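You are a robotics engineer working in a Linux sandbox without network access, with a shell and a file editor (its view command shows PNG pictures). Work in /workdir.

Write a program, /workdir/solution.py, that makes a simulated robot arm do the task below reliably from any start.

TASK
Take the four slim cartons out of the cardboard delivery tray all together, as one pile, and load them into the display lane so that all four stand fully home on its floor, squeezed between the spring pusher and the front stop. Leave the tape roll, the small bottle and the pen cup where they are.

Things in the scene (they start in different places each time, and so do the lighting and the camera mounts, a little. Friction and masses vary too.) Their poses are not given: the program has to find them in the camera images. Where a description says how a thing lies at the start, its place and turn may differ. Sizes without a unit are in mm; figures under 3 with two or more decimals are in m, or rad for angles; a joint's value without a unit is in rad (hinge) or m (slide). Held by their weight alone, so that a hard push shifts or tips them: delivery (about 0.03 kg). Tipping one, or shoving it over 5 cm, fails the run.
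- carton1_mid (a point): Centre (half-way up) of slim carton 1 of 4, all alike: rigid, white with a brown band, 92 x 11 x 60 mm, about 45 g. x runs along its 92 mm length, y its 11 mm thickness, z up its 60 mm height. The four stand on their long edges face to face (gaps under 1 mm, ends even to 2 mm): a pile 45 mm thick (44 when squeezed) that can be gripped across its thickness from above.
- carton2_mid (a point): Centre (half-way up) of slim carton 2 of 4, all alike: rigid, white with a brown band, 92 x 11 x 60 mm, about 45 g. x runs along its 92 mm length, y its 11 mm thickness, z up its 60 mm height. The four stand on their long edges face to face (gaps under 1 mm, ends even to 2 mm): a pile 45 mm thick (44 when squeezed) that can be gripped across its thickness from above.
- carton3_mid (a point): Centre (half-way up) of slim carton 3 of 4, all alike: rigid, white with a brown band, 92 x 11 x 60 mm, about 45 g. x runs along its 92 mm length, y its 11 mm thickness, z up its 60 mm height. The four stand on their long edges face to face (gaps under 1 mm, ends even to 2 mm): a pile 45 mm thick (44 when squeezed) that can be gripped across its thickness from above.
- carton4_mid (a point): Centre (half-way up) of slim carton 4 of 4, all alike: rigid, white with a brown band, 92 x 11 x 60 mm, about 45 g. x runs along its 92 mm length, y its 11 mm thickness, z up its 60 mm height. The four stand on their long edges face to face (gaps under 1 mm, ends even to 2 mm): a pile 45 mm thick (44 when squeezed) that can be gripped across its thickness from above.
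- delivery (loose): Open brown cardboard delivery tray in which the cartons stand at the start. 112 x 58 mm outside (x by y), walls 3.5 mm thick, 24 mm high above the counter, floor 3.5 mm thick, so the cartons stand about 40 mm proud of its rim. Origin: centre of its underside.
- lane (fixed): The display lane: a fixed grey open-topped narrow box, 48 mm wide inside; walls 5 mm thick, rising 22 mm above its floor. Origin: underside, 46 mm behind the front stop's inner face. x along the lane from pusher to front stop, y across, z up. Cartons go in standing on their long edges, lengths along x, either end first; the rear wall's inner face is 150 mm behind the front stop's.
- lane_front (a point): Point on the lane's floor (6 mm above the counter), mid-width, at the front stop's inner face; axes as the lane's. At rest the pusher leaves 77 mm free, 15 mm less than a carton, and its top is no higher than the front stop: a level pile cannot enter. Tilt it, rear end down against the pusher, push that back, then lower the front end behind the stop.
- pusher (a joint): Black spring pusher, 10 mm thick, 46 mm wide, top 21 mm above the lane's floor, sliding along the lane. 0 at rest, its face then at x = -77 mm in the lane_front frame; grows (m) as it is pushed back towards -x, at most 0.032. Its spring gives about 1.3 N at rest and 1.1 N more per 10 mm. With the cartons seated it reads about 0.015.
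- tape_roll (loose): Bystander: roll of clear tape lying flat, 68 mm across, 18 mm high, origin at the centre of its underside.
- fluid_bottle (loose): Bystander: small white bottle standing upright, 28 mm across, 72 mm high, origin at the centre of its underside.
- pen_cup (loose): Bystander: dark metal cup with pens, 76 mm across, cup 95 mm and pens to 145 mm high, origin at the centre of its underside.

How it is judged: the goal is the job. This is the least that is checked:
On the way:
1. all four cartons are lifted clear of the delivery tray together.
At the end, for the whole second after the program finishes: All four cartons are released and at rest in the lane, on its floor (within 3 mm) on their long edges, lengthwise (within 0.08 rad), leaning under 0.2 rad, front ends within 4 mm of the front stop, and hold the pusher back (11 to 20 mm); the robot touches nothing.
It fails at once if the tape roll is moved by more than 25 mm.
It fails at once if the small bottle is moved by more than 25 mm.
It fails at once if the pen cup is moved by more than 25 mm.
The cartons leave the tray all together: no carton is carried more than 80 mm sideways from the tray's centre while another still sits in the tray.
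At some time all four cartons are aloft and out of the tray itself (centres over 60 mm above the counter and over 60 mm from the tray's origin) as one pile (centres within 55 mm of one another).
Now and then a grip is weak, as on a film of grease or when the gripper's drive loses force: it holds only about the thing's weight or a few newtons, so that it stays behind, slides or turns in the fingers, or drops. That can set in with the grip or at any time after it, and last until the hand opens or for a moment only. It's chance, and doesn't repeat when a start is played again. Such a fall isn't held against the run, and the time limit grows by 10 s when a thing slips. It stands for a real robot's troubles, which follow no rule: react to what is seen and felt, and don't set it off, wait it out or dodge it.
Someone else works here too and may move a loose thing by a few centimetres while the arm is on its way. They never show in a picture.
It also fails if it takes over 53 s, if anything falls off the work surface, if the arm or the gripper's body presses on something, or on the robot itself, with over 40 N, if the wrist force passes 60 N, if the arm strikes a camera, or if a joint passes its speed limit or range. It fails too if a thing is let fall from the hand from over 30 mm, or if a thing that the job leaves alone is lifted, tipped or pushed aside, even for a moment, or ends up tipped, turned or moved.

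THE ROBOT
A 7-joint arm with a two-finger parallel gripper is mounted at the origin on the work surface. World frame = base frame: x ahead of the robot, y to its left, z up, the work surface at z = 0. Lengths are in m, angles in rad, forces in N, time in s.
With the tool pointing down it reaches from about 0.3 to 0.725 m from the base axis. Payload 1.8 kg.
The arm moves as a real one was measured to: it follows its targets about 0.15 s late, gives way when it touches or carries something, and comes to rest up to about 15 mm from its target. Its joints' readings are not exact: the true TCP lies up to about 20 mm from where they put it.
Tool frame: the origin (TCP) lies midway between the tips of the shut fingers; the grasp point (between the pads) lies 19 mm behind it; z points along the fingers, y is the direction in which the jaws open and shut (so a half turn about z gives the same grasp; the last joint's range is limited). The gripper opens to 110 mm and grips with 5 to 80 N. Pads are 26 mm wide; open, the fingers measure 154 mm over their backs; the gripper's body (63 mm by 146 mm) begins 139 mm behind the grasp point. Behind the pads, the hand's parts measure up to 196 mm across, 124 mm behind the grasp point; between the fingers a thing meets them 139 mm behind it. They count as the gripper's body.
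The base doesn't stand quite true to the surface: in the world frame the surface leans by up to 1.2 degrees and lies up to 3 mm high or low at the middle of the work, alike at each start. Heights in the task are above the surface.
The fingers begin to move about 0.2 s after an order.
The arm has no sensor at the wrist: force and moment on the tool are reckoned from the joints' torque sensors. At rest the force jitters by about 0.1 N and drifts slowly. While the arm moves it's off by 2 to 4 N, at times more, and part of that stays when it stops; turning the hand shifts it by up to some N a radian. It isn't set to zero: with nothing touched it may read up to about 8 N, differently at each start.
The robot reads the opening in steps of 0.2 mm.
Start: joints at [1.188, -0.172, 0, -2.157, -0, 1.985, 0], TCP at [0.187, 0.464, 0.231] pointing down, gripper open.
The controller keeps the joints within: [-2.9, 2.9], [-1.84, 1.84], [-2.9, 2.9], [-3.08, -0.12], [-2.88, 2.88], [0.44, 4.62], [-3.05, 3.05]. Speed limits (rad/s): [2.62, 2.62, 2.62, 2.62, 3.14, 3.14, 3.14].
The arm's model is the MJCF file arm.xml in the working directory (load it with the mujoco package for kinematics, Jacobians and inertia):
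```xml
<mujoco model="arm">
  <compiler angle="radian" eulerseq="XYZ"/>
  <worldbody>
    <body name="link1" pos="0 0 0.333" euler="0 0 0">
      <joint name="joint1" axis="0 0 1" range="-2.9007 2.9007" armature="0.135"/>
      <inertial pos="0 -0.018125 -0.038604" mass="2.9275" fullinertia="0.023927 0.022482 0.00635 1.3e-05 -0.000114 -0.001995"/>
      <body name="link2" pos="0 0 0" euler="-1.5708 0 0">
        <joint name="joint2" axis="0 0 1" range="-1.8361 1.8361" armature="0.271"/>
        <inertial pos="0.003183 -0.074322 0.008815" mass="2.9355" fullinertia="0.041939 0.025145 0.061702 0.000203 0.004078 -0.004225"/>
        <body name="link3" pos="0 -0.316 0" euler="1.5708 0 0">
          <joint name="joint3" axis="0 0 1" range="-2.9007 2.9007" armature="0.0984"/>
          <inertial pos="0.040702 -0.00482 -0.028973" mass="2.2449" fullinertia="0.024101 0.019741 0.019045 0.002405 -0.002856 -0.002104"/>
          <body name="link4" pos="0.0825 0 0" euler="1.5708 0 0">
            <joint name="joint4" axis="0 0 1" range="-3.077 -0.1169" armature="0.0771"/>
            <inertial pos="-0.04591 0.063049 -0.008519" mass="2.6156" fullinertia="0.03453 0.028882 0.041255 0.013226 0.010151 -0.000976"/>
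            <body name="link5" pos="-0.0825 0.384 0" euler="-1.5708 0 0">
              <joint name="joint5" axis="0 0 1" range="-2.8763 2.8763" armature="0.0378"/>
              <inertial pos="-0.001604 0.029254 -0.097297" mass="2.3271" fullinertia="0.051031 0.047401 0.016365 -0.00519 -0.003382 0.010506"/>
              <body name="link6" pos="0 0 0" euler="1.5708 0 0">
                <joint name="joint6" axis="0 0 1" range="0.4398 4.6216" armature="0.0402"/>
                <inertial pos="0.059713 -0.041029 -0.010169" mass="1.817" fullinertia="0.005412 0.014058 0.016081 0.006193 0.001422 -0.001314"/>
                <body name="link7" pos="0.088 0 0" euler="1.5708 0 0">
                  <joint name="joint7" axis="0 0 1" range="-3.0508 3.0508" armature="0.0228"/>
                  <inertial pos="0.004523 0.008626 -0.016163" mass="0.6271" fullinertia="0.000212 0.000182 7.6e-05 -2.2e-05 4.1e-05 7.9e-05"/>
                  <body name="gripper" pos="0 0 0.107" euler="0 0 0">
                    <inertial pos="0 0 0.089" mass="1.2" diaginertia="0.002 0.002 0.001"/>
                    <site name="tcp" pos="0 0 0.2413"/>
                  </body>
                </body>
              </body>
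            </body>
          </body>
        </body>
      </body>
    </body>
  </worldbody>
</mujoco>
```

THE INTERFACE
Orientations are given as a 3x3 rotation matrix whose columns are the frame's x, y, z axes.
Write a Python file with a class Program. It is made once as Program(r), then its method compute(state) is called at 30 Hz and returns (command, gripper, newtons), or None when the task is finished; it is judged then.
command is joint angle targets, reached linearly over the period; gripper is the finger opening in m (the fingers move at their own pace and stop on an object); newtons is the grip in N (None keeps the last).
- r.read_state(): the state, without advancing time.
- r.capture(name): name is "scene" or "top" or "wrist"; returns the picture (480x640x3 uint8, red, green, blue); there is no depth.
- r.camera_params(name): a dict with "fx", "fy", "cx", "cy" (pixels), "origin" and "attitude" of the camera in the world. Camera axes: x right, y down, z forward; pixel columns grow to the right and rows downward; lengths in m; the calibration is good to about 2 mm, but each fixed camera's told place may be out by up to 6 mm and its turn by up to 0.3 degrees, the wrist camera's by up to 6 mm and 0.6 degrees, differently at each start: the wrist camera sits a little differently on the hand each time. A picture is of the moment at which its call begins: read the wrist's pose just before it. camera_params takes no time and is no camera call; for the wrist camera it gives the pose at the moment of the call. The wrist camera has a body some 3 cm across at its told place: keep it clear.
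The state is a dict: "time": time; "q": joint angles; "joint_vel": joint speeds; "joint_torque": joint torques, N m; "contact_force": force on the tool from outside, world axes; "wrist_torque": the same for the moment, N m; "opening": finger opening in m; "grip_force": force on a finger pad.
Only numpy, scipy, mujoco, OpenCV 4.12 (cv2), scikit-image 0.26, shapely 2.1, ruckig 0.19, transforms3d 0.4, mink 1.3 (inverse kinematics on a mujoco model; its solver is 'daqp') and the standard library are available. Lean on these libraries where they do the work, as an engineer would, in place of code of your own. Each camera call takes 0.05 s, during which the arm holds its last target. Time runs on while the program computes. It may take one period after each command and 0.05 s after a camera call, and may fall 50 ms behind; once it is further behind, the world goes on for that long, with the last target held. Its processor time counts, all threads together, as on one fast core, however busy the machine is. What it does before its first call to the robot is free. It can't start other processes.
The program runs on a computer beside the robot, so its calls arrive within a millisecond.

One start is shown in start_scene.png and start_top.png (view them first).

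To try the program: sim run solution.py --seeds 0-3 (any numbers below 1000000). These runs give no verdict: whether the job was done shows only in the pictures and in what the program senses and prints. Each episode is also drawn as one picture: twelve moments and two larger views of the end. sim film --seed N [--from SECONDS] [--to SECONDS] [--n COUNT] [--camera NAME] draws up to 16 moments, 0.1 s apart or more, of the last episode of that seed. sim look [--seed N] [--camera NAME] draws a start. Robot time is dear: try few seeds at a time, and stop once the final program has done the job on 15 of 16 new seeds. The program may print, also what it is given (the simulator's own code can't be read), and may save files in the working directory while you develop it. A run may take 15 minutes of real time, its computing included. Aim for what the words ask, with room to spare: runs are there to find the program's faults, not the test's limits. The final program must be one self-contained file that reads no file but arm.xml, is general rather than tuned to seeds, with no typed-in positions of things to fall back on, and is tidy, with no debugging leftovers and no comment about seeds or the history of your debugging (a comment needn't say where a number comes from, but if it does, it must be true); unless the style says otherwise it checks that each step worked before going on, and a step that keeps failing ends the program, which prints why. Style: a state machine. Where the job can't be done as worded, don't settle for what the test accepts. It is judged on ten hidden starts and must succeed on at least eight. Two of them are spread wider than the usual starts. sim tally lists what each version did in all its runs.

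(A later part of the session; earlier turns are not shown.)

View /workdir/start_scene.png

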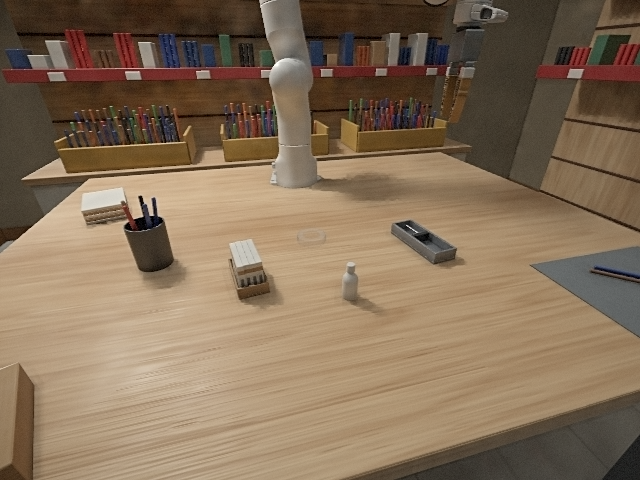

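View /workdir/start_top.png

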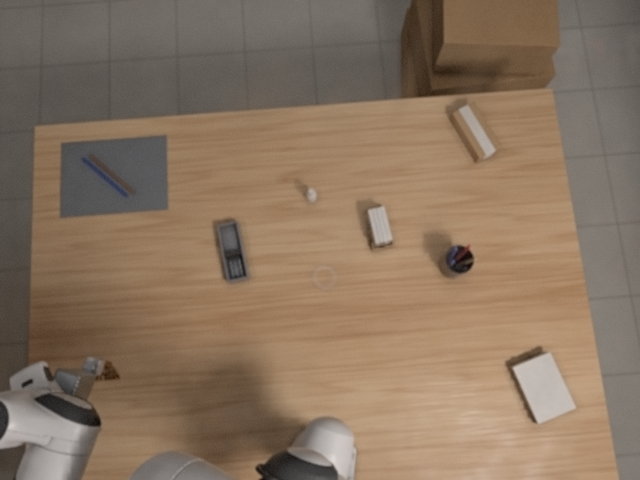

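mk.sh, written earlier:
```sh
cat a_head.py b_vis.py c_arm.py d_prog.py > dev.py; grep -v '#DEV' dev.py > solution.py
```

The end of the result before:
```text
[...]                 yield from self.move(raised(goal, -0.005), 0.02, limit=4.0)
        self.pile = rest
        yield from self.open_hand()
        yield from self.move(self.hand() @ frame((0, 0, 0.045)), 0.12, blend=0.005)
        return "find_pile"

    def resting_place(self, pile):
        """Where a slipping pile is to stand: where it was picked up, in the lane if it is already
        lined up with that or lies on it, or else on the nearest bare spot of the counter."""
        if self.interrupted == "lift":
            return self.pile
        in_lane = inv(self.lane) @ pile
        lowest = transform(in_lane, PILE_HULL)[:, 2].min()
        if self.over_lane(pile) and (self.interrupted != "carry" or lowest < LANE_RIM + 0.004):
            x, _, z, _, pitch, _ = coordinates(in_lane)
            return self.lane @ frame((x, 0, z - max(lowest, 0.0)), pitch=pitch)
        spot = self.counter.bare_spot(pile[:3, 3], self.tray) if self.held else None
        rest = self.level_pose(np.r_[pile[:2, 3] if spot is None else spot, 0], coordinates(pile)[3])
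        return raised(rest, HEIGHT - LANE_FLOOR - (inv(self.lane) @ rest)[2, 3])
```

```bash
cd /workdir && cat mk.sh && cat a_head.py b_vis.py
```

```bash
cd /workdir && cat c_arm.py
```

```bash
cd /workdir && cat d_prog.py; sim tally
```

```text
cat a_head.py b_vis.py c_arm.py d_prog.py > dev.py; grep -v '#DEV' dev.py > solution.py
"""Load a pile of four cartons from a delivery tray into a spring-loaded display lane.

The top camera finds the pile and the lane roughly. The wrist camera, calibrated on the
fingertips, then measures both by fitting their known edges, so the pile is placed relative
to the lane as seen in one picture and the errors of the joint readings drop out.

Frames are 4x4 matrices with z up. The hand's frame is at the TCP, the pile's at the centre
of its top face and the lane's on its floor at the front stop's inner face.
"""
from collections import defaultdict, deque, namedtuple

import cv2
import mink
import mujoco
import numpy as np
import ruckig
from scipy.spatial.transform import Rotation
from shapely.geometry import LineString, Point

cv2.setNumThreads(1)

PERIOD = 1 / 30

LENGTH, THICKNESS, HEIGHT = 0.092, 0.011, 0.060    # one carton
PILE_WIDTH = 4 * THICKNESS
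BEVEL = 0.0003                                     # how far inside its edges a carton's top seems to end
TRAY_FLOOR = 0.0035
LANE_FLOOR, LANE_RIM = 0.006, 0.022                # floor above the counter, rim above the floor
LANE_FRONT, LANE_REAR, LANE_HALF = 0.005, -0.155, 0.029    # outer faces
LANE_MIDDLE = (LANE_FRONT + LANE_REAR) / 2
PUSHER_FACE = -0.077
BOTTLE_RADIUS, BOTTLE_HEIGHT = 0.014, 0.072
CUP_RADIUS, CUP_HEIGHT = 0.05, 0.145               # with its pens
PAD_HALF = 0.0123                                  # as it shows in the wrist camera


def frame(position=(0, 0, 0), yaw=0.0, pitch=0.0, roll=0.0):
    T = np.eye(4)
    T[:3, :3] = Rotation.from_euler("ZYX", [yaw, pitch, roll]).as_matrix()
    T[:3, 3] = position
    return T


def coordinates(T):
    """x, y, z, yaw, pitch, roll of a frame."""
    return np.r_[T[:3, 3], Rotation.from_matrix(T[:3, :3]).as_euler("ZYX")]


def transform(T, points):
    return np.asarray(points) @ T[:3, :3].T + T[:3, 3]


def box(xs, ys, zs):
    return np.array([(x, y, z) for x in xs for y in ys for z in zs])


inv = np.linalg.inv
PILE_HULL = box((-LENGTH / 2, LENGTH / 2), (-PILE_WIDTH / 2, PILE_WIDTH / 2), (-HEIGHT, 0))
BODY_HULL = box((-0.0315, 0.0315), (-0.073, 0.073), (0.17,))    # the gripper's body, where it bounds the view
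FLIP = frame(roll=np.pi)    # between the tool's frame (z down) and the hand's


# ---------------------------------------------------------------------------- vision

Blob = namedtuple("Blob", "pose size fill")
Edge = namedtuple("Edge", "start end outward kind carton", defaults=["step", None])
Fit = namedtuple("Fit", "pose support offsets widening")


def saturation(rgb):
    """High on wood, cardboard and the fingers, low on white and grey, whatever the shade."""
    red, blue = rgb[..., 0] + np.float32(8), rgb[..., 2] + np.float32(8)
    return 200 * (red - blue) / (red + blue)


def paleness(rgb):
    return -saturation(rgb)


def greyness(rgb):
    """Falls from grey to brown. It places an edge more exactly than paleness, but sees shadows too."""
    return cv2.transform(rgb.astype(np.float32), np.float32([[-1, 0, 1]]))


def whiteness(rgb):
    """Two channels: the tint, which falls from white to brown even in shade, and the brightness."""
    return cv2.transform(rgb.astype(np.float32), np.float32([[-0.9, 0, 1], [0, 0, 0.5]]))


class View:
    """One picture and the pose of the camera that took it."""

    def __init__(self, rgb, params, pose=None):
        self.rgb = rgb
        self.K = np.array([[params["fx"], 0, params["cx"]], [0, params["fy"], params["cy"]], [0, 0, 1]])
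        self.pose = pose
        if pose is None:
            self.pose = frame(params["origin"])
            self.pose[:3, :3] = params["attitude"]
        self.channels = {}
        self.hidden = np.zeros(rgb.shape[:2], np.uint8)

    def project(self, T, points):
        p = transform(inv(self.pose) @ T, points) @ self.K.T
        return p[:, :2] / p[:, 2:]

    def hide(self, T, points, margin=3):
        """Mark what lies behind the convex hull of the points as not to be used."""
        hull = cv2.convexHull(np.round(self.project(T, points)).astype(np.int32))
        cv2.fillConvexPoly(self.hidden, hull, 1)
        cv2.polylines(self.hidden, [hull], True, 1, 2 * margin)

    def plan(self, T, half_size, step):
        """The picture as a square map of the xy plane of T, columns along x and rows along y."""
        to_plane = np.array([[step, 0, -half_size], [0, step, -half_size], [0, 0, 0], [0, 0, 1]])
        warp = self.K @ (inv(self.pose) @ T @ to_plane)[:3]
        size = round(2 * half_size / step) + 1
        return cv2.warpPerspective(self.rgb, warp, (size, size), flags=cv2.INTER_LINEAR | cv2.WARP_INVERSE_MAP,
                                   borderMode=cv2.BORDER_REPLICATE)

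    def blobs(self, centre, half_size, step, level=0.62):
        """Patches of the horizontal plane through centre whose saturation is under level times
        the wood's, as rectangles."""
        tint = saturation(cv2.GaussianBlur(self.plan(frame(centre), half_size, step), (0, 0), 1.0))
        mask = (tint < level * np.median(tint)).astype(np.uint8)
        mask = cv2.morphologyEx(mask, cv2.MORPH_OPEN, np.ones((3, 3), np.uint8))
        found = []
        for contour in cv2.findContours(mask, cv2.RETR_EXTERNAL, cv2.CHAIN_APPROX_SIMPLE)[0]:
            middle, (a, b), angle = cv2.minAreaRect(contour)
            if min(a, b) * step > 0.012:
                yaw = np.radians(angle if a > b else angle + 90)
                position = np.add(centre, np.r_[np.multiply(middle, step) - half_size, 0])
                found.append(Blob(frame(position, (yaw + np.pi / 2) % np.pi - np.pi / 2),
                                  (np.array([max(a, b), min(a, b)]) + 1) * step,
                                  cv2.contourArea(contour) / (a * b)))
        return found

    def fit(self, channel, edges, guess, spread, reach, offsets=(0, 0, 0, 0), widening=1e-6):
        """Refine a pose so that its edges fall on those in the picture.

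        spread is the guess's uncertainty (3 lengths, 3 angles, own axes) and reach the search
        distance in pixels. Each carton may also shift lengthwise by itself (offsets), and the
        width may be out by the share widening. The fit's support holds, for each edge, the
        share of it that was found, or NaN if it is hidden.
        """
        if channel not in self.channels:
            self.channels[channel] = cv2.GaussianBlur(channel(self.rgb), (0, 0), 0.7)
        image = self.channels[channel]
        start, end, outward, kind, carton = (np.array(column) for column in zip(*edges))
        lengths = np.linalg.norm(end - start, axis=1)
        counts = np.maximum((lengths / 0.0015).astype(int), 4)
        owner = np.repeat(np.arange(len(edges)), counts)
        share = np.concatenate([(np.arange(n) + 0.5) / n for n in counts])
        base = start[owner] + share[:, None] * (end - start)[owner]
        along, outward, kind = ((end - start) / lengths[:, None])[owner], outward[owner], kind[owner]
        member = (carton[owner, None] == np.arange(4)).astype(float)
        prior = np.diag(np.r_[spread, [0.002] * 4, widening] ** -2.0)
        prior[6:10, 6:10] += 1e9    # the offsets sum to zero
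        x = np.r_[np.zeros(6), offsets, 0.0]

        def place(x):
            return (guess @ frame(x[:3], x[5], x[4], x[3]),
                    base * [1, 1 + x[10], 1] + np.outer(member @ x[6:10], [1, 0, 0]))

        for window in (reach, max(reach // 2, 2), 2, 2):
            pose, points = place(x)
            pixels = self.project(pose, points)
            tangent = self.project(pose, points + 1e-3 * along) - pixels
            tangent /= np.linalg.norm(tangent, axis=1, keepdims=True)
            normal = tangent[:, ::-1] * [1, -1]
            outside = self.project(pose, points + 1e-3 * outward) - pixels
            normal *= np.sign(np.sum(normal * outside, axis=1, keepdims=True))
            gap, strength = self._search(image, pixels, normal, tangent, window, kind)
            column, row = np.round(pixels).astype(int).T
            seen = (column > 3) & (column < image.shape[1] - 4) & (row > 3) & (row < image.shape[0] - 4)
            seen[seen] = self.hidden[row[seen], column[seen]] == 0
            trust = seen * np.clip(strength / 5 - 0.3, 0, 1)
            jacobian = np.array([np.sum(normal * (self.project(*place(x + 1e-5 * e)) - pixels), axis=1)
                                 for e in np.eye(len(x))]).T / 1e-5
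            miss = gap
            for scale in (window, window / 2, window / 3, window / 3):
                weighted = jacobian.T * (trust / (1 + (miss / scale) ** 2) ** 2)
                step = np.linalg.solve(weighted @ jacobian + prior, weighted @ gap - prior @ x)
                miss = gap - jacobian @ step
            x += step
        found = (trust > 0.2) & (np.abs(miss) < 1.2)
        support = np.array([found[mine].mean() if mine.sum() >= 3 else np.nan
                            for mine in (seen & (owner == i) for i in range(len(edges)))])
        self.dbg = getattr(self, 'dbg', [])[-1:] + [(pixels, gap, normal, seen, found, miss, owner)]  #DEV
        return Fit(place(x)[0], support, x[6:10], x[10])

    def _search(self, image, pixels, normal, tangent, window, kind):
        """Sub-pixel distance along each normal to the strongest feature, and its strength.
        A step is a fall in any channel, a tint one in the first, a seam a dark line in the last."""
        across = np.arange(-window - 3, window + 4)
        grid = pixels[:, None] + across[:, None] * normal[:, None]
        profile = np.atleast_3d(sum(
            cv2.remap(image, (grid + t * tangent[:, None]).astype(np.float32), None, cv2.INTER_LINEAR)
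            for t in (-1, 0, 1)) / 3)
        fall = (profile[:, 1:-3] - profile[:, 3:-1]) / 2
        left, middle, right = profile[:, :-4, -1], profile[:, 2:-2, -1], profile[:, 4:, -1]
        response = np.select([kind[:, None] == "tint", kind[:, None] == "seam"],
                             [fall[..., 0], left + right - 2 * middle - np.abs(left - right) / 2], fall.max(axis=2))
        response *= 1 - cv2.remap(self.hidden, grid[:, 2:-2].astype(np.float32), None, cv2.INTER_NEAREST)
        best = 1 + np.argmax(response[:, 1:-1], axis=1)
        before, peak, after = (response[np.arange(len(best)), best + k] for k in (-1, 0, 1))
        fraction = (before - after) / (2 * np.minimum(before - 2 * peak + after, -1e-6))
        return best - window - 1 + np.clip(fraction, -0.5, 0.5), peak * (peak >= np.maximum(before, after))


def pile_edges(eye):
    """The top face seen from eye: two sides, three seams, four rear ends, four front ends. Where
    an end face shows, the sure mark is where white turns to brown, between the top and the band."""
    x, side = LENGTH / 2, PILE_WIDTH / 2 - BEVEL
    edges = [Edge((0.003 - x, s * side, 0), (x - 0.003, s * side, 0), (0, s, 0)) for s in (1, -1)]
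    edges += [Edge((0.003 - x, y, 0), (x - 0.003, y, 0), (0, 1, 0), "seam") for y in (THICKNESS, 0, -THICKNESS)]
    for s in (-1, 1):
        end, z, kind = (s * x, -0.004, "tint") if s * eye[0] > x + 0.015 else (s * (x - BEVEL), 0, "step")
        edges += [Edge((end, y - 0.004, z), (end, y + 0.004, z), (s, 0, 0), kind, i)
                  for i, y in enumerate((np.arange(4) - 1.5) * THICKNESS)]
    return edges


def fit_pile(view, guess, *args, **kwargs):
    return view.fit(whiteness, pile_edges((inv(guess) @ view.pose)[:3, 3]), guess, *args, **kwargs)


def pile_score(fit):
    """1 if the sides, seams and both ends were all found, less for each that wasn't, and 0
    without seams. A fit that needs the pile narrower than four cartons is marked down."""
    groups = [part[np.isfinite(part)] for part in np.split(fit.support, [2, 5, 9])]
    sides, seams, rear, front = (part.mean() if len(part) else 0.0 for part in groups)
    return (0.1 * sides + 0.3 * (seams + rear + front)) * min(2 * seams, 1.0) + 5 * min(fit.widening + 0.005, 0.0)


def find_strays(fit, refit):
    """Look further along for each carton whose ends were missed; refit(pose, offsets) fits again."""
    for carton in range(4):
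        if (fit.support[[5 + carton, 9 + carton]] < 0.5).any():
            shifts = np.outer([-0.012, -0.008, -0.004, 0.004, 0.008, 0.012], np.arange(4) == carton)
            fit = max([fit] + [refit(fit.pose, fit.offsets + shift) for shift in shifts], key=pile_score)
    return fit


def lane_edges():
    """The outer edge of the lane's rim: left, right, front, rear. The faces below it mirror the wood."""
    z = LANE_RIM
    return ([Edge((LANE_REAR + 0.004, s * LANE_HALF, z), (LANE_FRONT - 0.004, s * LANE_HALF, z), (0, s, 0))
             for s in (1, -1)]
            + [Edge((x, 0.003 - LANE_HALF, z), (x, LANE_HALF - 0.003, z), (s, 0, 0))
               for s, x in ((1, LANE_FRONT), (-1, LANE_REAR))])


def fit_lane(view, guess, spread, reach):
    rough = view.fit(paleness, lane_edges(), guess, spread, reach)
    fine = view.fit(greyness, lane_edges(), rough.pose, spread, 2)
    return fine._replace(support=np.fmax(rough.support, fine.support))


def finger_edges(opening):
    """Each finger's outline near its tip, in the hand's frame: tip, rear of the pad, back."""
    edges = []
    for s in (1, -1):
        y = s * opening / 2
        edges += [Edge((0.009, y, 0), (-0.010, y, 0), (0, -s, 0)),
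                  Edge((-PAD_HALF, y, 0.003), (-PAD_HALF, y, 0.060), (-1, 0, 0)),
                  Edge((PAD_HALF, y + s * 0.0022, 0.002), (PAD_HALF, y + s * 0.0154, 0.030), (1, 0, 0))]
    return edges


def finger_hull(opening, side, above):
    """The part of a finger that is more than a given height above its tip."""
    return np.vstack([box((-PAD_HALF, PAD_HALF), side * (opening / 2 + np.array([0, z / 2])), (z,))
                      for z in (above, 0.11)])


def best_blob(blobs, size, tolerance):
    """The well-filled rectangle nearest to the size, if any is within the tolerance."""
    def misfit(blob):
        return np.abs((blob.size - size) / tolerance).max()

    return min((b for b in blobs if b.fill > 0.7 and misfit(b) < 1), key=misfit, default=None)


class Counter:
    """What the top camera shows of the counter: grey or white things and the bare places between."""

    CENTRE, HALF, STEP = np.array([0.4, 0.0, 0.04]), 0.6, 0.0025

    def __init__(self, view):
        self.blobs = [b for level in (0.62, 0.45) for b in view.blobs(self.CENTRE, self.HALF, self.STEP, level)
                      if 0.25 < np.hypot(*b.pose[:2, 3]) < 0.8]
        plan = cv2.GaussianBlur(view.plan(frame(self.CENTRE), self.HALF, self.STEP), (0, 0), 1.0)
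        rows, columns = np.indices(plan.shape[:2])
        self.xy = np.dstack([columns, rows]) * self.STEP - self.HALF + self.CENTRE[:2]
        self.radius = np.linalg.norm(self.xy, axis=2)
        tint = np.clip(saturation(plan), 0, 255).astype(np.uint8)
        bare = (tint > 0.89 * cv2.medianBlur(tint, 61)) & (tint > 0.62 * np.median(tint))
        self.room = cv2.distanceTransform(bare.astype(np.uint8), cv2.DIST_L2, 3) * self.STEP
        red = plan[..., 0].copy()
        self.shade = cv2.blur(red, (17, 17)) / (cv2.medianBlur(red, 61) + 1.0)

    def darkest(self, away_from):
        """The spot within reach, off the given thing, that is darkest for its surroundings."""
        allowed = (self.radius > 0.3) & (self.xy[..., 0] > 0.2) & (self.radius < 0.9)
        allowed &= np.linalg.norm(self.xy - away_from[:2], axis=2) > 0.085
        return self.xy[allowed][np.argmin(self.shade[allowed])]

    def bare_spot(self, near, avoid):
        """The nearest place with room for the pile and the fingers, clear of a further point."""
        allowed = (self.room > 0.08) & (self.radius > 0.35) & (self.radius < 0.7)
        spots = self.xy[allowed & (np.linalg.norm(self.xy - avoid[:2], axis=2) > 0.13)]
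        return spots[np.argmin(np.linalg.norm(spots - near[:2], axis=1))] if len(spots) else None
```

```text

# ---------------------------------------------------------------------------- arm

class Arm:
    """Moves the hand along straight lines and closes a position loop around the arm's servo.

    The servo is a soft spring in joint and tool space with much dry friction. The torque that
    overcomes friction, damping and steady loads is turned into an offset of the joint targets.
    """

    # Rough model of the servo, fitted to recorded motions.
    JOINT_SPRING = np.diag([40.0, 30, 50, 25, 35, 25, 10])
    TOOL_SPRING = np.diag([750.0] * 3 + [15] * 3)
    JOINT_DAMPING = np.diag([4.5, 6.5, 5.5, 5.3, 3, 1.9, 1.0])
    TOOL_DAMPING = np.diag([37.0] * 3 + [2] * 3)
    FRICTION = np.array([0.7, 1.05, 0.7, 1.0, 0.72, 0.9, 0.48])
    LEAD = 0.107    # dead time from order to motion

    def __init__(self):
        self.model = mujoco.MjModel.from_xml_path("arm.xml")
        self.model.jnt_range[:] += [0.06, -0.06]
        self.data = mujoco.MjData(self.model)
        self.ik = mink.Configuration(self.model)
        self.reach = mink.FrameTask("tcp", "site", position_cost=1.0, orientation_cost=0.5)
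        self.posture = mink.PostureTask(self.model, cost=[0, 0, 0.005, 0, 0, 0, 0])
        self.posture.set_target(np.zeros(7))
        self.limits = [mink.ConfigurationLimit(self.model)]
        self.planner = ruckig.Ruckig(6)
        self.load = np.zeros(7)    # steady torque, as of a weight or a push
        self.drag = np.zeros(7)    # share of each joint's friction that is being made up for, -1 to 1

    def start(self, state):
        self.now = state["time"]
        self.ik.update(state["q"])
        self.history = deque([(self.now, np.r_[state["q"], np.zeros(7)])], maxlen=7)
        self.path, self.path_start, self.path_end = None, self.now, self.now
        self.goal = coordinates(self.hand(state["q"]))

    def hand(self, q):
        self.data.qpos[:] = q
        mujoco.mj_kinematics(self.model, self.data)
        T = frame(self.data.site_xpos[0])
        T[:3, :3] = self.data.site_xmat[0].reshape(3, 3)
        return T @ FLIP

    def _sample(self, time):
        if self.path is None or time >= self.path_end:
            return self.goal, np.zeros(6), np.zeros(6)
        return self.path.at_time(max(time - self.path_start, 0.0))

    def reference(self):
        """Where the hand should be now."""
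        return self.hand(self.wanted)

    def aim(self, pose, speed, acceleration=0.6):
        """Head for a pose, from whatever motion is under way."""
        begin = self.history[-1][0]
        request = ruckig.InputParameter(6)
        request.current_position, request.current_velocity, request.current_acceleration = self._sample(begin)
        self.goal = coordinates(pose)
        bearing = np.arctan2(self.goal[1], self.goal[0])
        self.goal[3] = bearing + (self.goal[3] - bearing + np.pi) % (2 * np.pi) - np.pi
        request.target_position = self.goal
        request.max_velocity = [speed] * 3 + [min(8 * speed, 1.2)] * 3
        request.max_acceleration = [acceleration] * 3 + [4 * acceleration] * 3
        request.max_jerk = [6 * acceleration] * 3 + [24 * acceleration] * 3
        request.synchronization = ruckig.Synchronization.Phase
        self.path = ruckig.Trajectory(6)
        self.planner.calculate(request, self.path)
        self.path_start, self.path_end = begin, begin + self.path.duration

    def moving(self):
        return self.now < self.path_end

    def command(self, state):
        self.now = state["time"]
        q, speed = state["q"], state["joint_vel"]
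        ahead = self.now + self.LEAD
        pose = self._sample(ahead)[0]
        self.reach.set_target(mink.SE3.from_matrix(frame(pose[:3], *pose[3:]) @ FLIP))
        for _ in range(3):
            step = mink.solve_ik(self.ik, [self.reach, self.posture], 1.0, "daqp", 1e-4, limits=self.limits)
            self.ik.integrate_inplace(step, 1.0)
        q_ahead = self.ik.q
        last_time, last = self.history[-1]
        speed_ahead = (q_ahead - last[:7]) / (ahead - last_time)
        self.history.append((ahead, np.r_[q_ahead, speed_ahead]))
        times, rows = zip(*self.history)
        self.wanted, wanted_speed = np.reshape([np.interp(self.now, times, c) for c in np.transpose(rows)], (2, 7))

        jacobian = self.ik.get_frame_jacobian("gripper", "body")
        spring = self.JOINT_SPRING + jacobian.T @ self.TOOL_SPRING @ jacobian
        damping = self.JOINT_DAMPING + jacobian.T @ self.TOOL_DAMPING @ jacobian
        error = self.wanted - q
        urge = np.tanh((error + 0.12 * (wanted_speed - speed)) / 0.009)
        # An error at rest first winds through the friction; only beyond that does it count as load.
        wound = np.clip(self.drag + (q_ahead - last[:7]) / 0.0002, -1, 1) + 10 * PERIOD * urge
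        self.drag = np.clip(wound, -1, 1)
        sliding = np.tanh(np.abs(speed_ahead) / 0.01)
        excess = sliding * PERIOD * urge + (1 - sliding) * (wound - self.drag) / 10
        self.load = np.clip(self.load + 4 * self.FRICTION * excess, -3.5, 3.5)
        inertia = np.zeros(7)
        self.data.qpos[:] = q_ahead
        mujoco.mj_forward(self.model, self.data)
        mujoco.mj_mulM(self.model, self.data, inertia, (speed_ahead - last[7:]) / (ahead - last_time))
        torque = self.FRICTION * (0.95 * self.drag + 0.15 * urge) + self.load + damping @ speed_ahead + inertia
        return np.clip(q_ahead + np.linalg.solve(spring, torque), *self.model.jnt_range.T)
```

```text

# ---------------------------------------------------------------------------- task

TIME_LIMIT, SLIP_BONUS = 53.0, 10.0
TRIES = 5                # visits to any one state
FIRM, GENTLE, LIGHT = 35.0, 12.0, 5.0    # grip forces
GRIP_DEPTH = 0.030       # fingertips below the pile's top
OPEN = 0.066
TILT = 0.30              # of the pile as it enters the lane
ENTRY_X = PUSHER_FACE + 0.008    # of the pile's rear lower edge as it goes down
ENTRY_Z = 0.009
FRONT_GAP = 0.008        # between pile and front stop as the front end is lowered
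WATCH_PERIOD = 0.3       # between looks at the pile in the hand
PILE_SEEN, PILE_SURE = 0.62, 0.94    # pile_score that counts as the pile, and that ends a search


def pile_by_edge(end, x, z, tilt=0.0):
    """The pile in the lane's frame, its front raised by tilt and the lower edge of one end
    (1 front, -1 rear) at x, z."""
    return frame((x, 0, z), pitch=-tilt) @ frame((-end * LENGTH / 2, 0, HEIGHT))


def lower_edge(pile, end):
    return transform(pile, (end * LENGTH / 2, 0, -HEIGHT))


def raised(T, height):
    return frame((0, 0, height)) @ T


def distance(a, b):
    """The furthest that a corner of the pile moves between two poses."""
    return np.linalg.norm(transform(a, PILE_HULL) - transform(b, PILE_HULL), axis=1).max()


SIDE=0  #DEV
class Slipped(Exception):
    """The pile is no longer held as it was gripped."""


class Failed(Exception):
    """The job cannot go on."""


class Program:
    """A state machine. Each state is a generator that yields once per control period and
    returns the name of the next state.

    survey > measure_lane > find_pile > approach > grasp > lift > carry > align > enter > push
    > level > seat > release > verify. A slip leads to set_down and from there back to find_pile; an
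    obstacle in the lane leads to withdraw and from there back to carry.
    """

    def __init__(self, robot):
        self.robot = robot
        self.arm = Arm()
        self.state = robot.read_state()
        self.arm.start(self.state)
        self.optics = robot.camera_params("wrist")
        self.opening, self.grip_force = self.state["opening"], FIRM
        self.deadline = TIME_LIMIT - 1.5
        self.mount = None       # wrist camera in the hand's frame
        self.counter = None
        self.tall = []          # bystanders to pass over: place, radius, height
        self.clutter = 0.0      # height to clear everywhere else
        self.lane = self.pile = self.tray = None    # in the world as the joint readings put it
        self.held = None        # Fit of the pile in the hand's frame while it is being carried
        self.offsets = np.zeros(4)    # of the loose cartons along the pile
        self.last_look, self.withdrawals = 0.0, 0
        self.name, self.interrupted = "survey", None
        self.machine = self.run()
        self.f=None;self.pend=[];self.tag='x'  #DEV

    def compute(self, state):
        self.state = state
        if next(self.machine, "finished"):
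            self.dump()  #DEV
            return None
        self.state = self.robot.read_state()
        c=self.arm.command(self.state);self.pend.append(('s',self.name,self.state,c,self.arm.wanted));self.dump();return (c,*self.fault())  #DEV
        return self.arm.command(self.state), self.opening, self.grip_force

    def side(self):  #DEV
        self.name='side';s=1 if self.lane[1,3]>0 else -1  #DEV
        yield from self.move(self.pile@frame((-.05,0,.05)),.2);yield from self.move(self.pile@frame((-.05,-s*.15,.05)),.3);yield from self.wait(.3);v=self.look();v.lane=self.lane;v.s=-s  #DEV
    def fault(self): return self.opening,self.grip_force  #DEV
    def dump(self):  #DEV
        import pickle  #DEV
        if self.f is None: self.f=open(f'd/run_{self.tag}.pkl','wb')  #DEV
        for p in self.pend: pickle.dump(p[:3]+({k:p[3][k] for k in p[3] if k not in('channels','hidden')},),open(f"d/v_{self.tag}_{p[2]['time']:05.2f}.pkl",'wb')) if p[0]=='v' else pickle.dump(p,self.f)  #DEV
        self.pend=[];self.f.flush()  #DEV
    def say(self,*a): np.set_printoptions(precision=1,suppress=True,linewidth=200);print(f"{self.state['time']:.2f}",self.name,*a)  #DEV
    def run(self):
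        visits = defaultdict(int)
        try:
            while self.name != "done":
                visits[self.name] += 1
                if visits[self.name] > TRIES:
                    raise Failed("this step keeps failing")
                try:
                    self.name = yield from getattr(self, self.name)()
                except Slipped as slip:
                    print(f"slip during {self.name}: {slip}")
                    self.say()  #DEV
                    self.deadline = TIME_LIMIT + SLIP_BONUS - 1.5
                    if self.name != "set_down":
                        self.interrupted, self.name = self.name, "set_down"
            print("done: the four cartons stand in the lane")
        except Failed as reason:
            print(f"stopped in {self.name}: {reason}")

    # ------------------------------------------------------------------ moving

    def hand(self):
        return self.arm.hand(self.state["q"])

    def tick(self):
        yield
        if self.state["time"] > self.deadline:
            raise Failed("out of time")
        if self.held and self.name != "set_down":
            self.watch_grip()
        elif self.held and self.state["opening"] < THICKNESS / 2:
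            raise Slipped("the pile has fallen")

    def wait(self, seconds):
        end = self.state["time"] + seconds
        while self.state["time"] < end:
            yield from self.tick()

    def move(self, pose, speed, limit=20.0, blend=0.0):
        """Move the hand to a pose, or to within blend of it. If something pushes back by more
        than limit on the way, stop there and return False."""
        travel = pose[:3, 3] - self.hand()[:3, 3]
        against = -travel / max(np.linalg.norm(travel), 1e-6)
        before = self.state["contact_force"]
        self.arm.aim(pose, speed, np.clip(3 * speed, 0.25, 0.8))
        peak=0  #DEV
        while self.arm.moving() and np.linalg.norm(pose[:3, 3] - self.hand()[:3, 3]) >= blend:
            yield from self.tick()
            peak=max(peak,(self.state["contact_force"] - before) @ against)  #DEV
            if (self.state["contact_force"] - before) @ against > limit:
                self.arm.aim(self.hand(), max(speed, 0.05), 1.5)
                self.say('blocked',coordinates(inv(pose)@self.hand())*1e3)  #DEV
                return False
        if limit<20 and peak>.75*limit: self.say(f'peak {peak:.1f}/{limit}',coordinates(inv(pose)@self.hand())*1e3)  #DEV
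        return True

    def settle(self):
        """Give the hand a moment to close in on its goal."""
        goal, end = frame(self.arm.goal[:3], *self.arm.goal[3:]), self.state["time"] + 0.6
        yield from self.wait(0.1)
        while self.state["time"] < end and distance(goal, self.hand()) > 0.0015:
            yield from self.tick()

    def travel(self, goal, speed):
        """Move to a pose, lifting the hand and its load over what stands in the way."""
        start = self.hand()
        way = LineString([start[:2, 3], goal[:2, 3]])
        clear = max([self.clutter] + [top for place, radius, top in self.tall
                                      if way.distance(Point(place)) < radius + 0.1])
        load = HEIGHT - self.held.pose[2, 3] + 0.01 if self.held else 0.0
        least = self.lane[2, 3] - LANE_FLOOR + clear + load + 0.014
        stops = [raised(T, least - T[2, 3]) for T in (start, goal) if T[2, 3] < least and way.length > 0.04]
        for stop in stops + [goal]:
            if not (yield from self.move(stop, speed, blend=0.0 if stop is goal else 0.008)):
                raise Failed("the hand ran into something")
        yield from self.settle()

    def open_hand(self):
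        self.held, self.opening = None, OPEN
        end = self.state["time"] + 1.5
        while self.state["opening"] < OPEN - 0.008:
            if self.state["time"] > end:
                raise Failed("the hand does not open")
            yield from self.tick()

    def hand_for(self, pile_in_lane):
        return self.lane @ pile_in_lane @ inv(self.held.pose)

    def by_rear(self, x, z):
        """The tilted pile in the lane's frame, the lower edge of its rearmost carton at x, z."""
        return pile_by_edge(-1, x, z, TILT) @ frame((-self.held.offsets.min(), 0, 0))

    def by_front(self, x, z, tilt):
        """The pile in the lane's frame, its foremost carton ending at x and its lowest point at z."""
        z += (LENGTH + np.ptp(self.held.offsets)) * np.sin(tilt)
        return pile_by_edge(1, x, z, tilt) @ frame((-self.held.offsets.max(), 0, 0))

    def entry_x(self):
        """Further from the pusher after each try that failed."""
        return ENTRY_X + 0.003 * min(self.withdrawals, 3)

    def front_gap(self):
        """Smaller for a pile with uneven ends, which takes up more of the pusher's travel."""
        return np.clip(2 * FRONT_GAP - np.ptp(self.held.offsets), FRONT_GAP / 2, FRONT_GAP)

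    def level_pose(self, position, yaw):
        """A pose parallel to the counter, either way round, whichever is nearer to the lane's."""
        turn = (yaw - coordinates(self.lane)[3] + np.pi / 2) % np.pi - np.pi / 2
        pose = self.lane @ frame(yaw=turn)
        pose[:3, 3] = position
        return pose

    # ------------------------------------------------------------------ seeing

    def look(self, fingers_above=0.0):
        self.state = self.robot.read_state()
        self.last_look = self.state["time"]
        hand = self.hand()
        view = View(self.robot.capture("wrist"), self.optics, hand @ self.mount)
        view.hide(hand, BODY_HULL, 8)
        for side in (1, -1):
            view.hide(hand, finger_hull(self.state["opening"], side, fingers_above), 2)
        view.hand=hand;self.pend.append(('v',self.name,self.state,view.__dict__))  #DEV
        return view

    def fit_held(self, view, guess, offsets, slack=1.0):
        """The pile between the pads, in the hand's frame. It can only slide and pitch there."""
        hand = self.hand()
        spread = [0.003 * slack, 0.002, 0.003 * slack, 0.002, 0.004 * slack ** 2, 0.005]
        fit = fit_pile(view, hand @ guess, spread, round(3 + 2 * slack), offsets)
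        return fit._replace(pose=inv(hand) @ fit.pose)

    def search_held(self, view, guess, offsets):
        """The pile between the pads when it may have slid or turned far from the guess."""
        guesses = [frame((x, 0, z), pitch=turn) @ guess for z in (0, -0.01, -0.02, -0.03)
                   for x, turn in ((0, 0), (-0.01, 0), (0.01, 0), (0, -0.2), (0, 0.2))]
        fit = max((self.fit_held(view, guess, offsets, 4.0) for guess in guesses), key=pile_score)
        return find_strays(fit, lambda pose, shifted: self.fit_held(view, pose, shifted, 2.0))

    def watch_grip(self):
        """Raise Slipped if the fingers or the camera show that the grip is failing."""
        if self.state["opening"] < PILE_WIDTH - 0.007:
            raise Slipped("the fingers have closed further")
        if self.state["grip_force"] < 0.4 * self.grip_force:
            raise Slipped("the grip has lost its force")
        if self.state["time"] - self.last_look < WATCH_PERIOD:
            return
        for _ in range(2):
            fit = self.fit_held(self.look(GRIP_DEPTH), self.held.pose, self.held.offsets, 2.0)
            moved = distance(fit.pose, self.held.pose) + np.abs(fit.offsets - self.held.offsets).max() / 2
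            self.worst=np.maximum(getattr(self,'worst',0),[moved*1e3,100-100*pile_score(fit)])  #DEV
            if pile_score(fit) > PILE_SEEN and moved < 0.006:
                return
            self.say('watch',pile_score(fit),moved,coordinates(fit.pose)*1e3,fit.support)  #DEV
        raise Slipped("the pile has moved in the fingers")

    def refit_lane(self, view, pile, need_end=False):
        """Correct the lane's pose from the parts of its outline that the pile leaves in sight.
        The joint readings' error changes by several mm as the hand tilts."""
        view.hide(pile, PILE_HULL)
        fit = fit_lane(view, self.lane, [0.004, 0.004, 1e-5, 1e-5, 1e-5, 0.004], 16)
        if self.name=='carry' or np.nanmin(np.r_[fit.support[:3],1])<.6: self.say('lane',coordinates(inv(self.lane)@fit.pose)*1e3,fit.support)  #DEV
        found = fit.support > 0.5
        if not found[:2].any() or (need_end and not found[2:].any()):
            return False
        self.lane = fit.pose
        return True

    def held_in_lane(self, need_end=False):
        """Where the held pile is in the lane's frame, by a fresh look; None if the lane isn't seen."""
        view = self.look()
        pile = self.hand() @ self.held.pose
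        seen = self.refit_lane(view, pile, need_end)
        if self.name!='level' or abs(coordinates(inv(self.lane)@pile)[4]+.18)<.04: self.say('   rel',coordinates(inv(self.lane)@pile@frame((LENGTH/2,0,-HEIGHT)))*1e3,self.state['contact_force'])  #DEV
        return inv(self.lane) @ pile if seen else None

    def over_lane(self, pose, aside=0.025):
        x, y, _ = (inv(self.lane) @ pose)[:3, 3]
        return LANE_REAR < x < 0.03 and abs(y) < aside

    def pile_guesses(self, view):
        """Ever wider sets of guesses at the pile's pose: where it was last seen, near there,
        wherever a white patch of its size is, and in the ways it can rest in the lane."""
        yield [self.pile]
        yield ([self.pile @ frame((x, 0, z)) for x in (-0.008, 0, 0.008) for z in (-0.012, 0, 0.012)]
               + [self.pile @ frame((0, y, 0)) for y in (-THICKNESS, THICKNESS)])
        top = np.r_[self.pile[:2, 3], self.lane[2, 3] + HEIGHT]
        blob = best_blob(view.blobs(top, 0.14, 0.001), (0.098, 0.050), (0.022, 0.018))
        if blob:
            middle = self.level_pose(blob.pose[:3, 3], coordinates(blob.pose)[3])
            yield [middle @ frame((x, y, 0)) for x in (0, -0.006, 0.006) for y in (0, -0.004, 0.004)]
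        if self.over_lane(self.pile, 0.06):
            for z, tilt in ((0, TILT), (0, 0), (0, TILT / 2), (LANE_RIM, 0), (LANE_RIM, -TILT * 0.7)):
                yield [self.lane @ pile_by_edge(-1, x, z, tilt) for x in np.arange(-0.130, -0.055, 0.007)]

    def locate_pile(self, view):
        """Fit the loose pile; None unless all four cartons show, standing face to face."""
        def refit(guess, offsets):
            spread = [0.01, 0.01, 0.01, 0.005, 0.05 if self.over_lane(guess) else 0.005, 0.1]
            return fit_pile(view, guess, spread, 6, offsets, widening=0.01)

        fit = None
        for guesses in self.pile_guesses(view):
            fit = max([refit(guess, self.offsets) for guess in guesses] + ([fit] if fit else []), key=pile_score)
            if pile_score(fit) > 0.5:
                fit = find_strays(fit, refit)
            if pile_score(fit) > PILE_SURE:
                break
        self.say('locate',(fit.pose-self.pile)[:3,3]*1e3,round(pile_score(fit),2),round(fit.widening,3),coordinates(fit.pose)*1e3,fit.support,fit.offsets*1e3)  #DEV
< truncated lines 302-315 >
... camera, and the wrist camera's true place from the fingertips."""
        yield from self.tick()
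        self.counter = Counter(View(self.robot.capture("top"), self.robot.camera_params("top")))
        lane = best_blob(self.counter.blobs, (0.162, 0.061), (0.020, 0.014))
        pile = best_blob(self.counter.blobs, (0.101, 0.054), (0.018, 0.014))
        if lane is None or pile is None:
            print("the top camera does not show both the lane and the pile")
            return "survey"
        self.lane = raised(lane.pose, LANE_FLOOR - lane.pose[2, 3]) @ frame((-LANE_MIDDLE, 0, 0))
        self.pile = raised(pile.pose, TRAY_FLOOR + HEIGHT - pile.pose[2, 3])
        self.tag=f'{self.lane[0,3]*1e3:.0f}_{self.lane[1,3]*1e3:.0f}';print('tag',self.tag);self.f=None;import glob,os;[os.remove(f) for f in glob.glob(f'd/v_{self.tag}_*')]  #DEV
        bottle = best_blob(self.counter.blobs, (0.031, 0.024), (0.014, 0.012))
        self.tall = [(self.counter.darkest(lane.pose[:3, 3]), CUP_RADIUS, CUP_HEIGHT)]
        if bottle:
            self.tall.append((bottle.pose[:2, 3], BOTTLE_RADIUS, BOTTLE_HEIGHT))
        self.clutter = LANE_FLOOR + LANE_RIM if bottle else BOTTLE_HEIGHT

        view = View(self.robot.capture("wrist"), self.robot.camera_params("wrist"))
        view.pose = inv(self.hand()) @ view.pose
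        edges, shifts = finger_edges(self.state["opening"]), (-0.005, 0, 0.005)
        fit = max((view.fit(saturation, edges, frame((x, y, 0)), [0.004] * 6, 5) for x in shifts for y in shifts),
                  key=lambda f: f.support.sum())
        self.say(coordinates(fit.pose)*1e3,fit.support)  #DEV
        if fit.support.mean() < 0.55:
            print("the wrist camera does not show the fingertips")
            return "survey"
        self.mount = frame(-fit.pose[:3, 3]) @ view.pose
        self.opening = OPEN
        self.state = self.robot.read_state()
        yield from self.tick()
        return "measure_lane"

    def measure_lane(self):
        """Measure the empty lane from above and tell its front from its rear."""
        yield from self.travel(self.lane @ frame((LANE_MIDDLE - 0.015, 0, 0.11)), 0.4)
        view = self.look()
        blobs = view.blobs(transform(self.lane, (LANE_MIDDLE, 0, LANE_RIM)), 0.14, 0.001)
        blob = best_blob(blobs, (0.162, 0.060), (0.022, 0.018))
        guess = self.lane if blob is None else blob.pose @ frame((-LANE_MIDDLE, 0, -LANE_RIM))
        fit = fit_lane(view, guess, [0.01, 0.01, 0.015, 0.015, 0.015, 0.1], 10)
        self.say(coordinates(fit.pose)*1e3,fit.support)  #DEV
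        if not (fit.support > 0.6).all():
            self.lane = guess
            return "measure_lane"
        self.lane = fit.pose

        def stripes(x):
            patch = view.plan(self.lane @ frame((x, 0, 0.012)), 0.016, 0.0008).mean(axis=(1, 2))
            return np.abs(np.diff(patch, 2)).sum()

        if 0:self.say('stripes',stripes(LANE_MIDDLE + 0.047),stripes(LANE_MIDDLE - 0.047))  #DEV
        if stripes(LANE_MIDDLE + 0.047) > stripes(LANE_MIDDLE - 0.047):    # the pusher's rods are at the rear
            self.lane = self.lane @ frame((2 * LANE_MIDDLE, 0, 0), np.pi)
        self.pile = self.level_pose(self.pile[:3, 3] + [0, 0, self.lane[2, 3] - LANE_FLOOR], coordinates(self.pile)[3])
        return "find_pile"

    def find_pile(self):
        """Look for the pile from high up and behind it, where the fingers don't hide it."""
        last_seen = self.level_pose(self.pile[:3, 3], coordinates(self.pile)[3])
        for vantage in ((-0.04, 0, 0.075), (-0.09, -0.02, 0.13), (0, 0.02, 0.15)):
            yield from self.travel(last_seen @ frame(vantage), 0.35)
            if self.update_pile():
                return "approach"
        raise Failed("no pile of four standing cartons is in sight")

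    def approach(self):
        """Centre the open hand just above the pile, checking from there that it hasn't moved."""
        for _ in range(3):
            yield from self.travel(self.pile @ frame((0, 0, 0.02)), 0.2)
            if not self.update_pile():
                break
            if distance(self.pile @ frame((0, 0, 0.02)), self.hand()) < 0.007:
                return "grasp"
        return "find_pile"

    def grasp(self):
        """Go down around the pile, grip it, and see how it lies in the hand."""
        self.opening = OPEN
        lowered = yield from self.move(self.pile @ frame((0, 0, -GRIP_DEPTH)), 0.08, limit=7.0)
        if lowered:
            yield from self.settle()
            self.opening, self.grip_force = 0.0, FIRM
            yield from self.wait(0.7)
            guess = inv(self.hand()) @ self.pile
            guess = frame(guess[:3, 3] * [1, 0, 1], pitch=coordinates(guess)[4])
            view = self.look(GRIP_DEPTH)
            fit = self.fit_held(view, guess, self.offsets, 4.0 if self.over_lane(self.pile) else 1.0)
            if pile_score(fit) < PILE_SURE:
                other = self.search_held(view, guess, self.offsets)
                fit = other if pile_score(other) > pile_score(fit) + 0.05 else fit
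            self.say('held',coordinates(fit.pose)*1e3,fit.support,fit.offsets*1e3,self.state['opening'],self.state['grip_force'])  #DEV
            if abs(self.state["opening"] - PILE_WIDTH) < 0.005 and pile_score(fit) > PILE_SEEN:
                self.held, self.pile = fit, self.hand() @ fit.pose
                if self.tray is None:
                    self.tray = self.pile[:3, 3]
                highest = max(lower_edge(inv(self.lane) @ self.pile, end)[2] for end in (1, -1))
                return "seat" if self.over_lane(self.pile) and highest < 0.010 else "lift"
        print("the pile is not in the hand")
        yield from self.open_hand()
        yield from self.move(raised(self.hand(), 0.06), 0.15)
        return "find_pile"

    def lift(self):
        """Lift the pile straight out; the grip is watched from here on."""
        if not (yield from self.move(self.hand() @ frame((0, 0, 0.045)), 0.1, limit=15.0, blend=0.005)):
            raise Failed("the pile is stuck")
        self.last_look = 0.0
        self.watch_grip()
        return "carry"

    def carry(self):
        """Bring the pile, tilted, to where the camera sees the lane's front end past it."""
        for back in (0.045, 0.060):
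            yield from self.travel(self.hand_for(self.by_rear(ENTRY_X - back, LANE_RIM + 0.014)), 0.3)
            if self.held_in_lane(need_end=True) is not None:
                return "align"
        print("the lane is not in sight")
        return "carry"

    def align(self):
        """Hold the pile's rear end just above the gap before the pusher, centred by sight."""
        goal = self.by_rear(self.entry_x(), LANE_RIM + 0.007)
        for tolerance in (0.0009, 0.0009, 0.0012, 0.0016):
            yield from self.move(self.hand_for(goal), 0.08)
            yield from self.settle()
            pile = self.held_in_lane()
            if pile is not None and max(abs(lower_edge(pile, end)[1]) for end in (1, -1)) < tolerance:
                return "enter"
        return "carry"

    def enter(self):
        """Lower the rear end between the walls."""
        goal = self.by_rear(self.entry_x(), ENTRY_Z)
        if not (yield from self.move(self.hand_for(goal), 0.025, limit=6.0)):
            return "withdraw"
        pile = self.held_in_lane()
        return "push" if pile is not None and pile[2, 3] < goal[2, 3] + 0.004 else "withdraw"

    def push(self):
        """Push the pusher back until the front end is behind the stop."""
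        goal = self.by_front(-self.front_gap(), ENTRY_Z, TILT)
        for _ in range(3):
            if not (yield from self.move(self.hand_for(goal), 0.04, limit=12.0)):
                break
            yield from self.wait(0.15)
            pile = self.held_in_lane()
            if pile is not None and lower_edge(pile, 1)[0] + self.held.offsets.max() < -0.4 * self.front_gap():
                return "level"
        return "withdraw"

    def level(self):
        """Lower the front end behind the stop, taking a fresh look at the lane on the way."""
        for tilt in (0.6 * TILT, 0.25 * TILT, 0.0):
            goal = self.by_front(-self.front_gap(), 0.006, tilt)
            if not (yield from self.move(self.hand_for(goal), 0.05, limit=10.0)):
                return "withdraw"
            pile = self.held_in_lane()
        return "seat" if pile is not None and lower_edge(pile, 1)[2] < 0.012 else "withdraw"

    def seat(self):
        """Go down until the floor is felt."""
        goal = self.hand_for(self.by_front(-0.6 * self.front_gap(), -0.006, 0.0))
        felt = not (yield from self.move(goal, 0.012, limit=4.5))
        pile = self.held_in_lane()
        if pile is None or pile[2, 3] > HEIGHT + 0.006:
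            return "withdraw"
        if felt:
            self.lane = self.lane @ frame((0, 0, pile[2, 3] - HEIGHT))
        return "release"

    def release(self):
        """Ease the grip while pressing down, so that the pile settles flat, then let go."""
        self.held, self.grip_force = None, LIGHT
        self.arm.aim(raised(self.hand(), -0.002), 0.02)
        yield from self.wait(0.5)
        yield from self.open_hand()
        yield from self.wait(0.2)
        return "verify"

    def verify(self):
        """From above, check that all four stand on the floor against the front stop."""
        self.pile, self.offsets = self.lane @ pile_by_edge(1, 0, 0), np.zeros(4)
        yield from self.move(self.hand() @ frame((0, 0, GRIP_DEPTH + 0.025)), 0.12)
        yield from self.settle()
        for _ in range(2):
            view = self.look()
            fit = self.locate_pile(view)
            if fit is None or not self.refit_lane(view, fit.pose):
                continue
            self.pile = fit.pose
            x, _, z, yaw, pitch, _ = coordinates(inv(self.lane) @ fit.pose)
            gap = -LENGTH / 2 - x - fit.offsets.min()
            self.say('FINAL',np.array([gap,z-HEIGHT,yaw,pitch])*1e3,fit.offsets*1e3,'worst watch',self.worst)  #DEV
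            if abs(gap) < 0.004 and z < HEIGHT + 0.003 and abs(yaw) < 0.06 and abs(pitch) < 0.08:
                print(f"seen in the lane: {1000 * gap:.1f} mm from the stop, {1000 * (z - HEIGHT):.1f} mm off the floor")
                if SIDE: yield from self.side()  #DEV
                return "done"
        if self.deadline - self.state["time"] < 10.0:
            raise Failed("the pile does not look fully home and there is no time to seat it again")
        print("the pile does not look fully home")
        return "find_pile"

    def withdraw(self):
        """Take the pile back out of the lane for another try."""
        print("the pile did not go in")
        self.withdrawals += 1
        lowest = transform(inv(self.lane) @ self.hand() @ self.held.pose, PILE_HULL)[:, 2].min()
        yield from self.move(raised(self.hand(), max(LANE_RIM + 0.014 - lowest, 0.0)), 0.06)
        return "carry"

    def set_down(self):
        """After a slip: put down what is still in the hand, let go, and start again from the pile."""
        self.arm.aim(self.hand(), 0.3, 1.2)
        held, self.held = self.held, None
        yield from self.wait(0.15)
        view = self.look(GRIP_DEPTH)
        hand = self.hand()
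        fit = self.search_held(view, held.pose, held.offsets)
        self.say('refit',pile_score(fit),coordinates(fit.pose)*1e3,fit.offsets*1e3)  #DEV
        if pile_score(fit) > PILE_SEEN:
            held = fit
        yield from self.tick()
        pile = hand @ held.pose
        if self.state["opening"] > THICKNESS / 2:
            self.held = held
            if held.pose[2, 3] < GRIP_DEPTH / 2:    # a hard pinch at the top edge would burst the pile
                self.grip_force = GENTLE
        rest = self.resting_place(pile)
        if self.held and pile[2, 3] > rest[2, 3] + 0.003:
            goal = rest @ inv(held.pose)
            if np.linalg.norm(rest[:2, 3] - pile[:2, 3]) > 0.04:
                yield from self.travel(raised(goal, 0.035), 0.25)
            if (yield from self.move(raised(goal, 0.004), 0.08, limit=6.0, blend=0.003)):
                yield from self.move(raised(goal, -0.005), 0.02, limit=4.0)
        self.pile = rest
        yield from self.open_hand()
        yield from self.move(self.hand() @ frame((0, 0, 0.045)), 0.12, blend=0.005)
        return "find_pile"

    def resting_place(self, pile):
        """Where a slipping pile is to stand: where it was picked up, in the lane if it is already
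        lined up with that or lies on it, or else on the nearest bare spot of the counter."""
        if self.interrupted == "lift":
            return self.pile
        in_lane = inv(self.lane) @ pile
        lowest = transform(in_lane, PILE_HULL)[:, 2].min()
        if self.over_lane(pile) and (self.interrupted != "carry" or lowest < LANE_RIM + 0.004):
            x, _, z, _, pitch, _ = coordinates(in_lane)
            return self.lane @ frame((x, 0, z - max(lowest, 0.0)), pitch=pitch)
        spot = self.counter.bare_spot(pile[:3, 3], self.tray) if self.held else None
        rest = self.level_pose(np.r_[pile[:2, 3] if spot is None else spot, 0], coordinates(pile)[3])
        return raised(rest, HEIGHT - LANE_FLOOR - (inv(self.lane) @ rest)[2, 3])
versions 1-9: 31 runs
version 10, f1.py: 1 runs, on seeds 14; peak wrist force 6 N, highest fall 2 mm, largest shift of a thing to be left alone 2 mm
version 11, f2.py: 1 runs, on seeds 15; peak wrist force 6 N, highest fall 0 mm, largest shift of a thing to be left alone 0 mm
version 12, f3.py: 1 runs, on seeds 16; peak wrist force 5 N, highest fall 3 mm, largest shift of a thing to be left alone 0 mm
version 13, f4.py: 1 runs, on seeds 17; peak wrist force 5 N, highest fall 216 mm, largest shift of a thing to be left alone 0 mm
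version 14, f3.py: 1 runs, on seeds 16; peak wrist force 6 N, highest fall 2 mm, largest shift of a thing to be left alone 0 mm
version 15, f4.py: 1 runs, on seeds 17; peak wrist force 7 N, highest fall 10 mm, largest shift of a thing to be left alone 2 mm
version 16, f5.py: 1 runs, on seeds 18; peak wrist force 11 N, highest fall 18 mm, largest shift of a thing to be left alone 2 mm
version 17, f6.py: 1 runs, on seeds 19; peak wrist force 6 N, highest fall 0 mm, largest shift of a thing to be left alone 0 mm
version 18, f7.py: 1 runs, on seeds 20; peak wrist force 6 N, highest fall 1 mm, largest shift of a thing to be left alone 0 mm
version 19, f5.py: 1 runs, on seeds 18; peak wrist force 5 N, highest fall 18 mm, largest shift of a thing to be left alone 3 mm
version 20, f3.py: 1 runs, on seeds 21; peak wrist force 5 N, highest fall 1 mm, largest shift of a thing to be left alone 0 mm
version 21, f8.py: 1 runs, on seeds 22; peak wrist force 6 N, highest fall 58 mm, largest shift of a thing to be left alone 0 mm
The program as it stands hasn't run.
```

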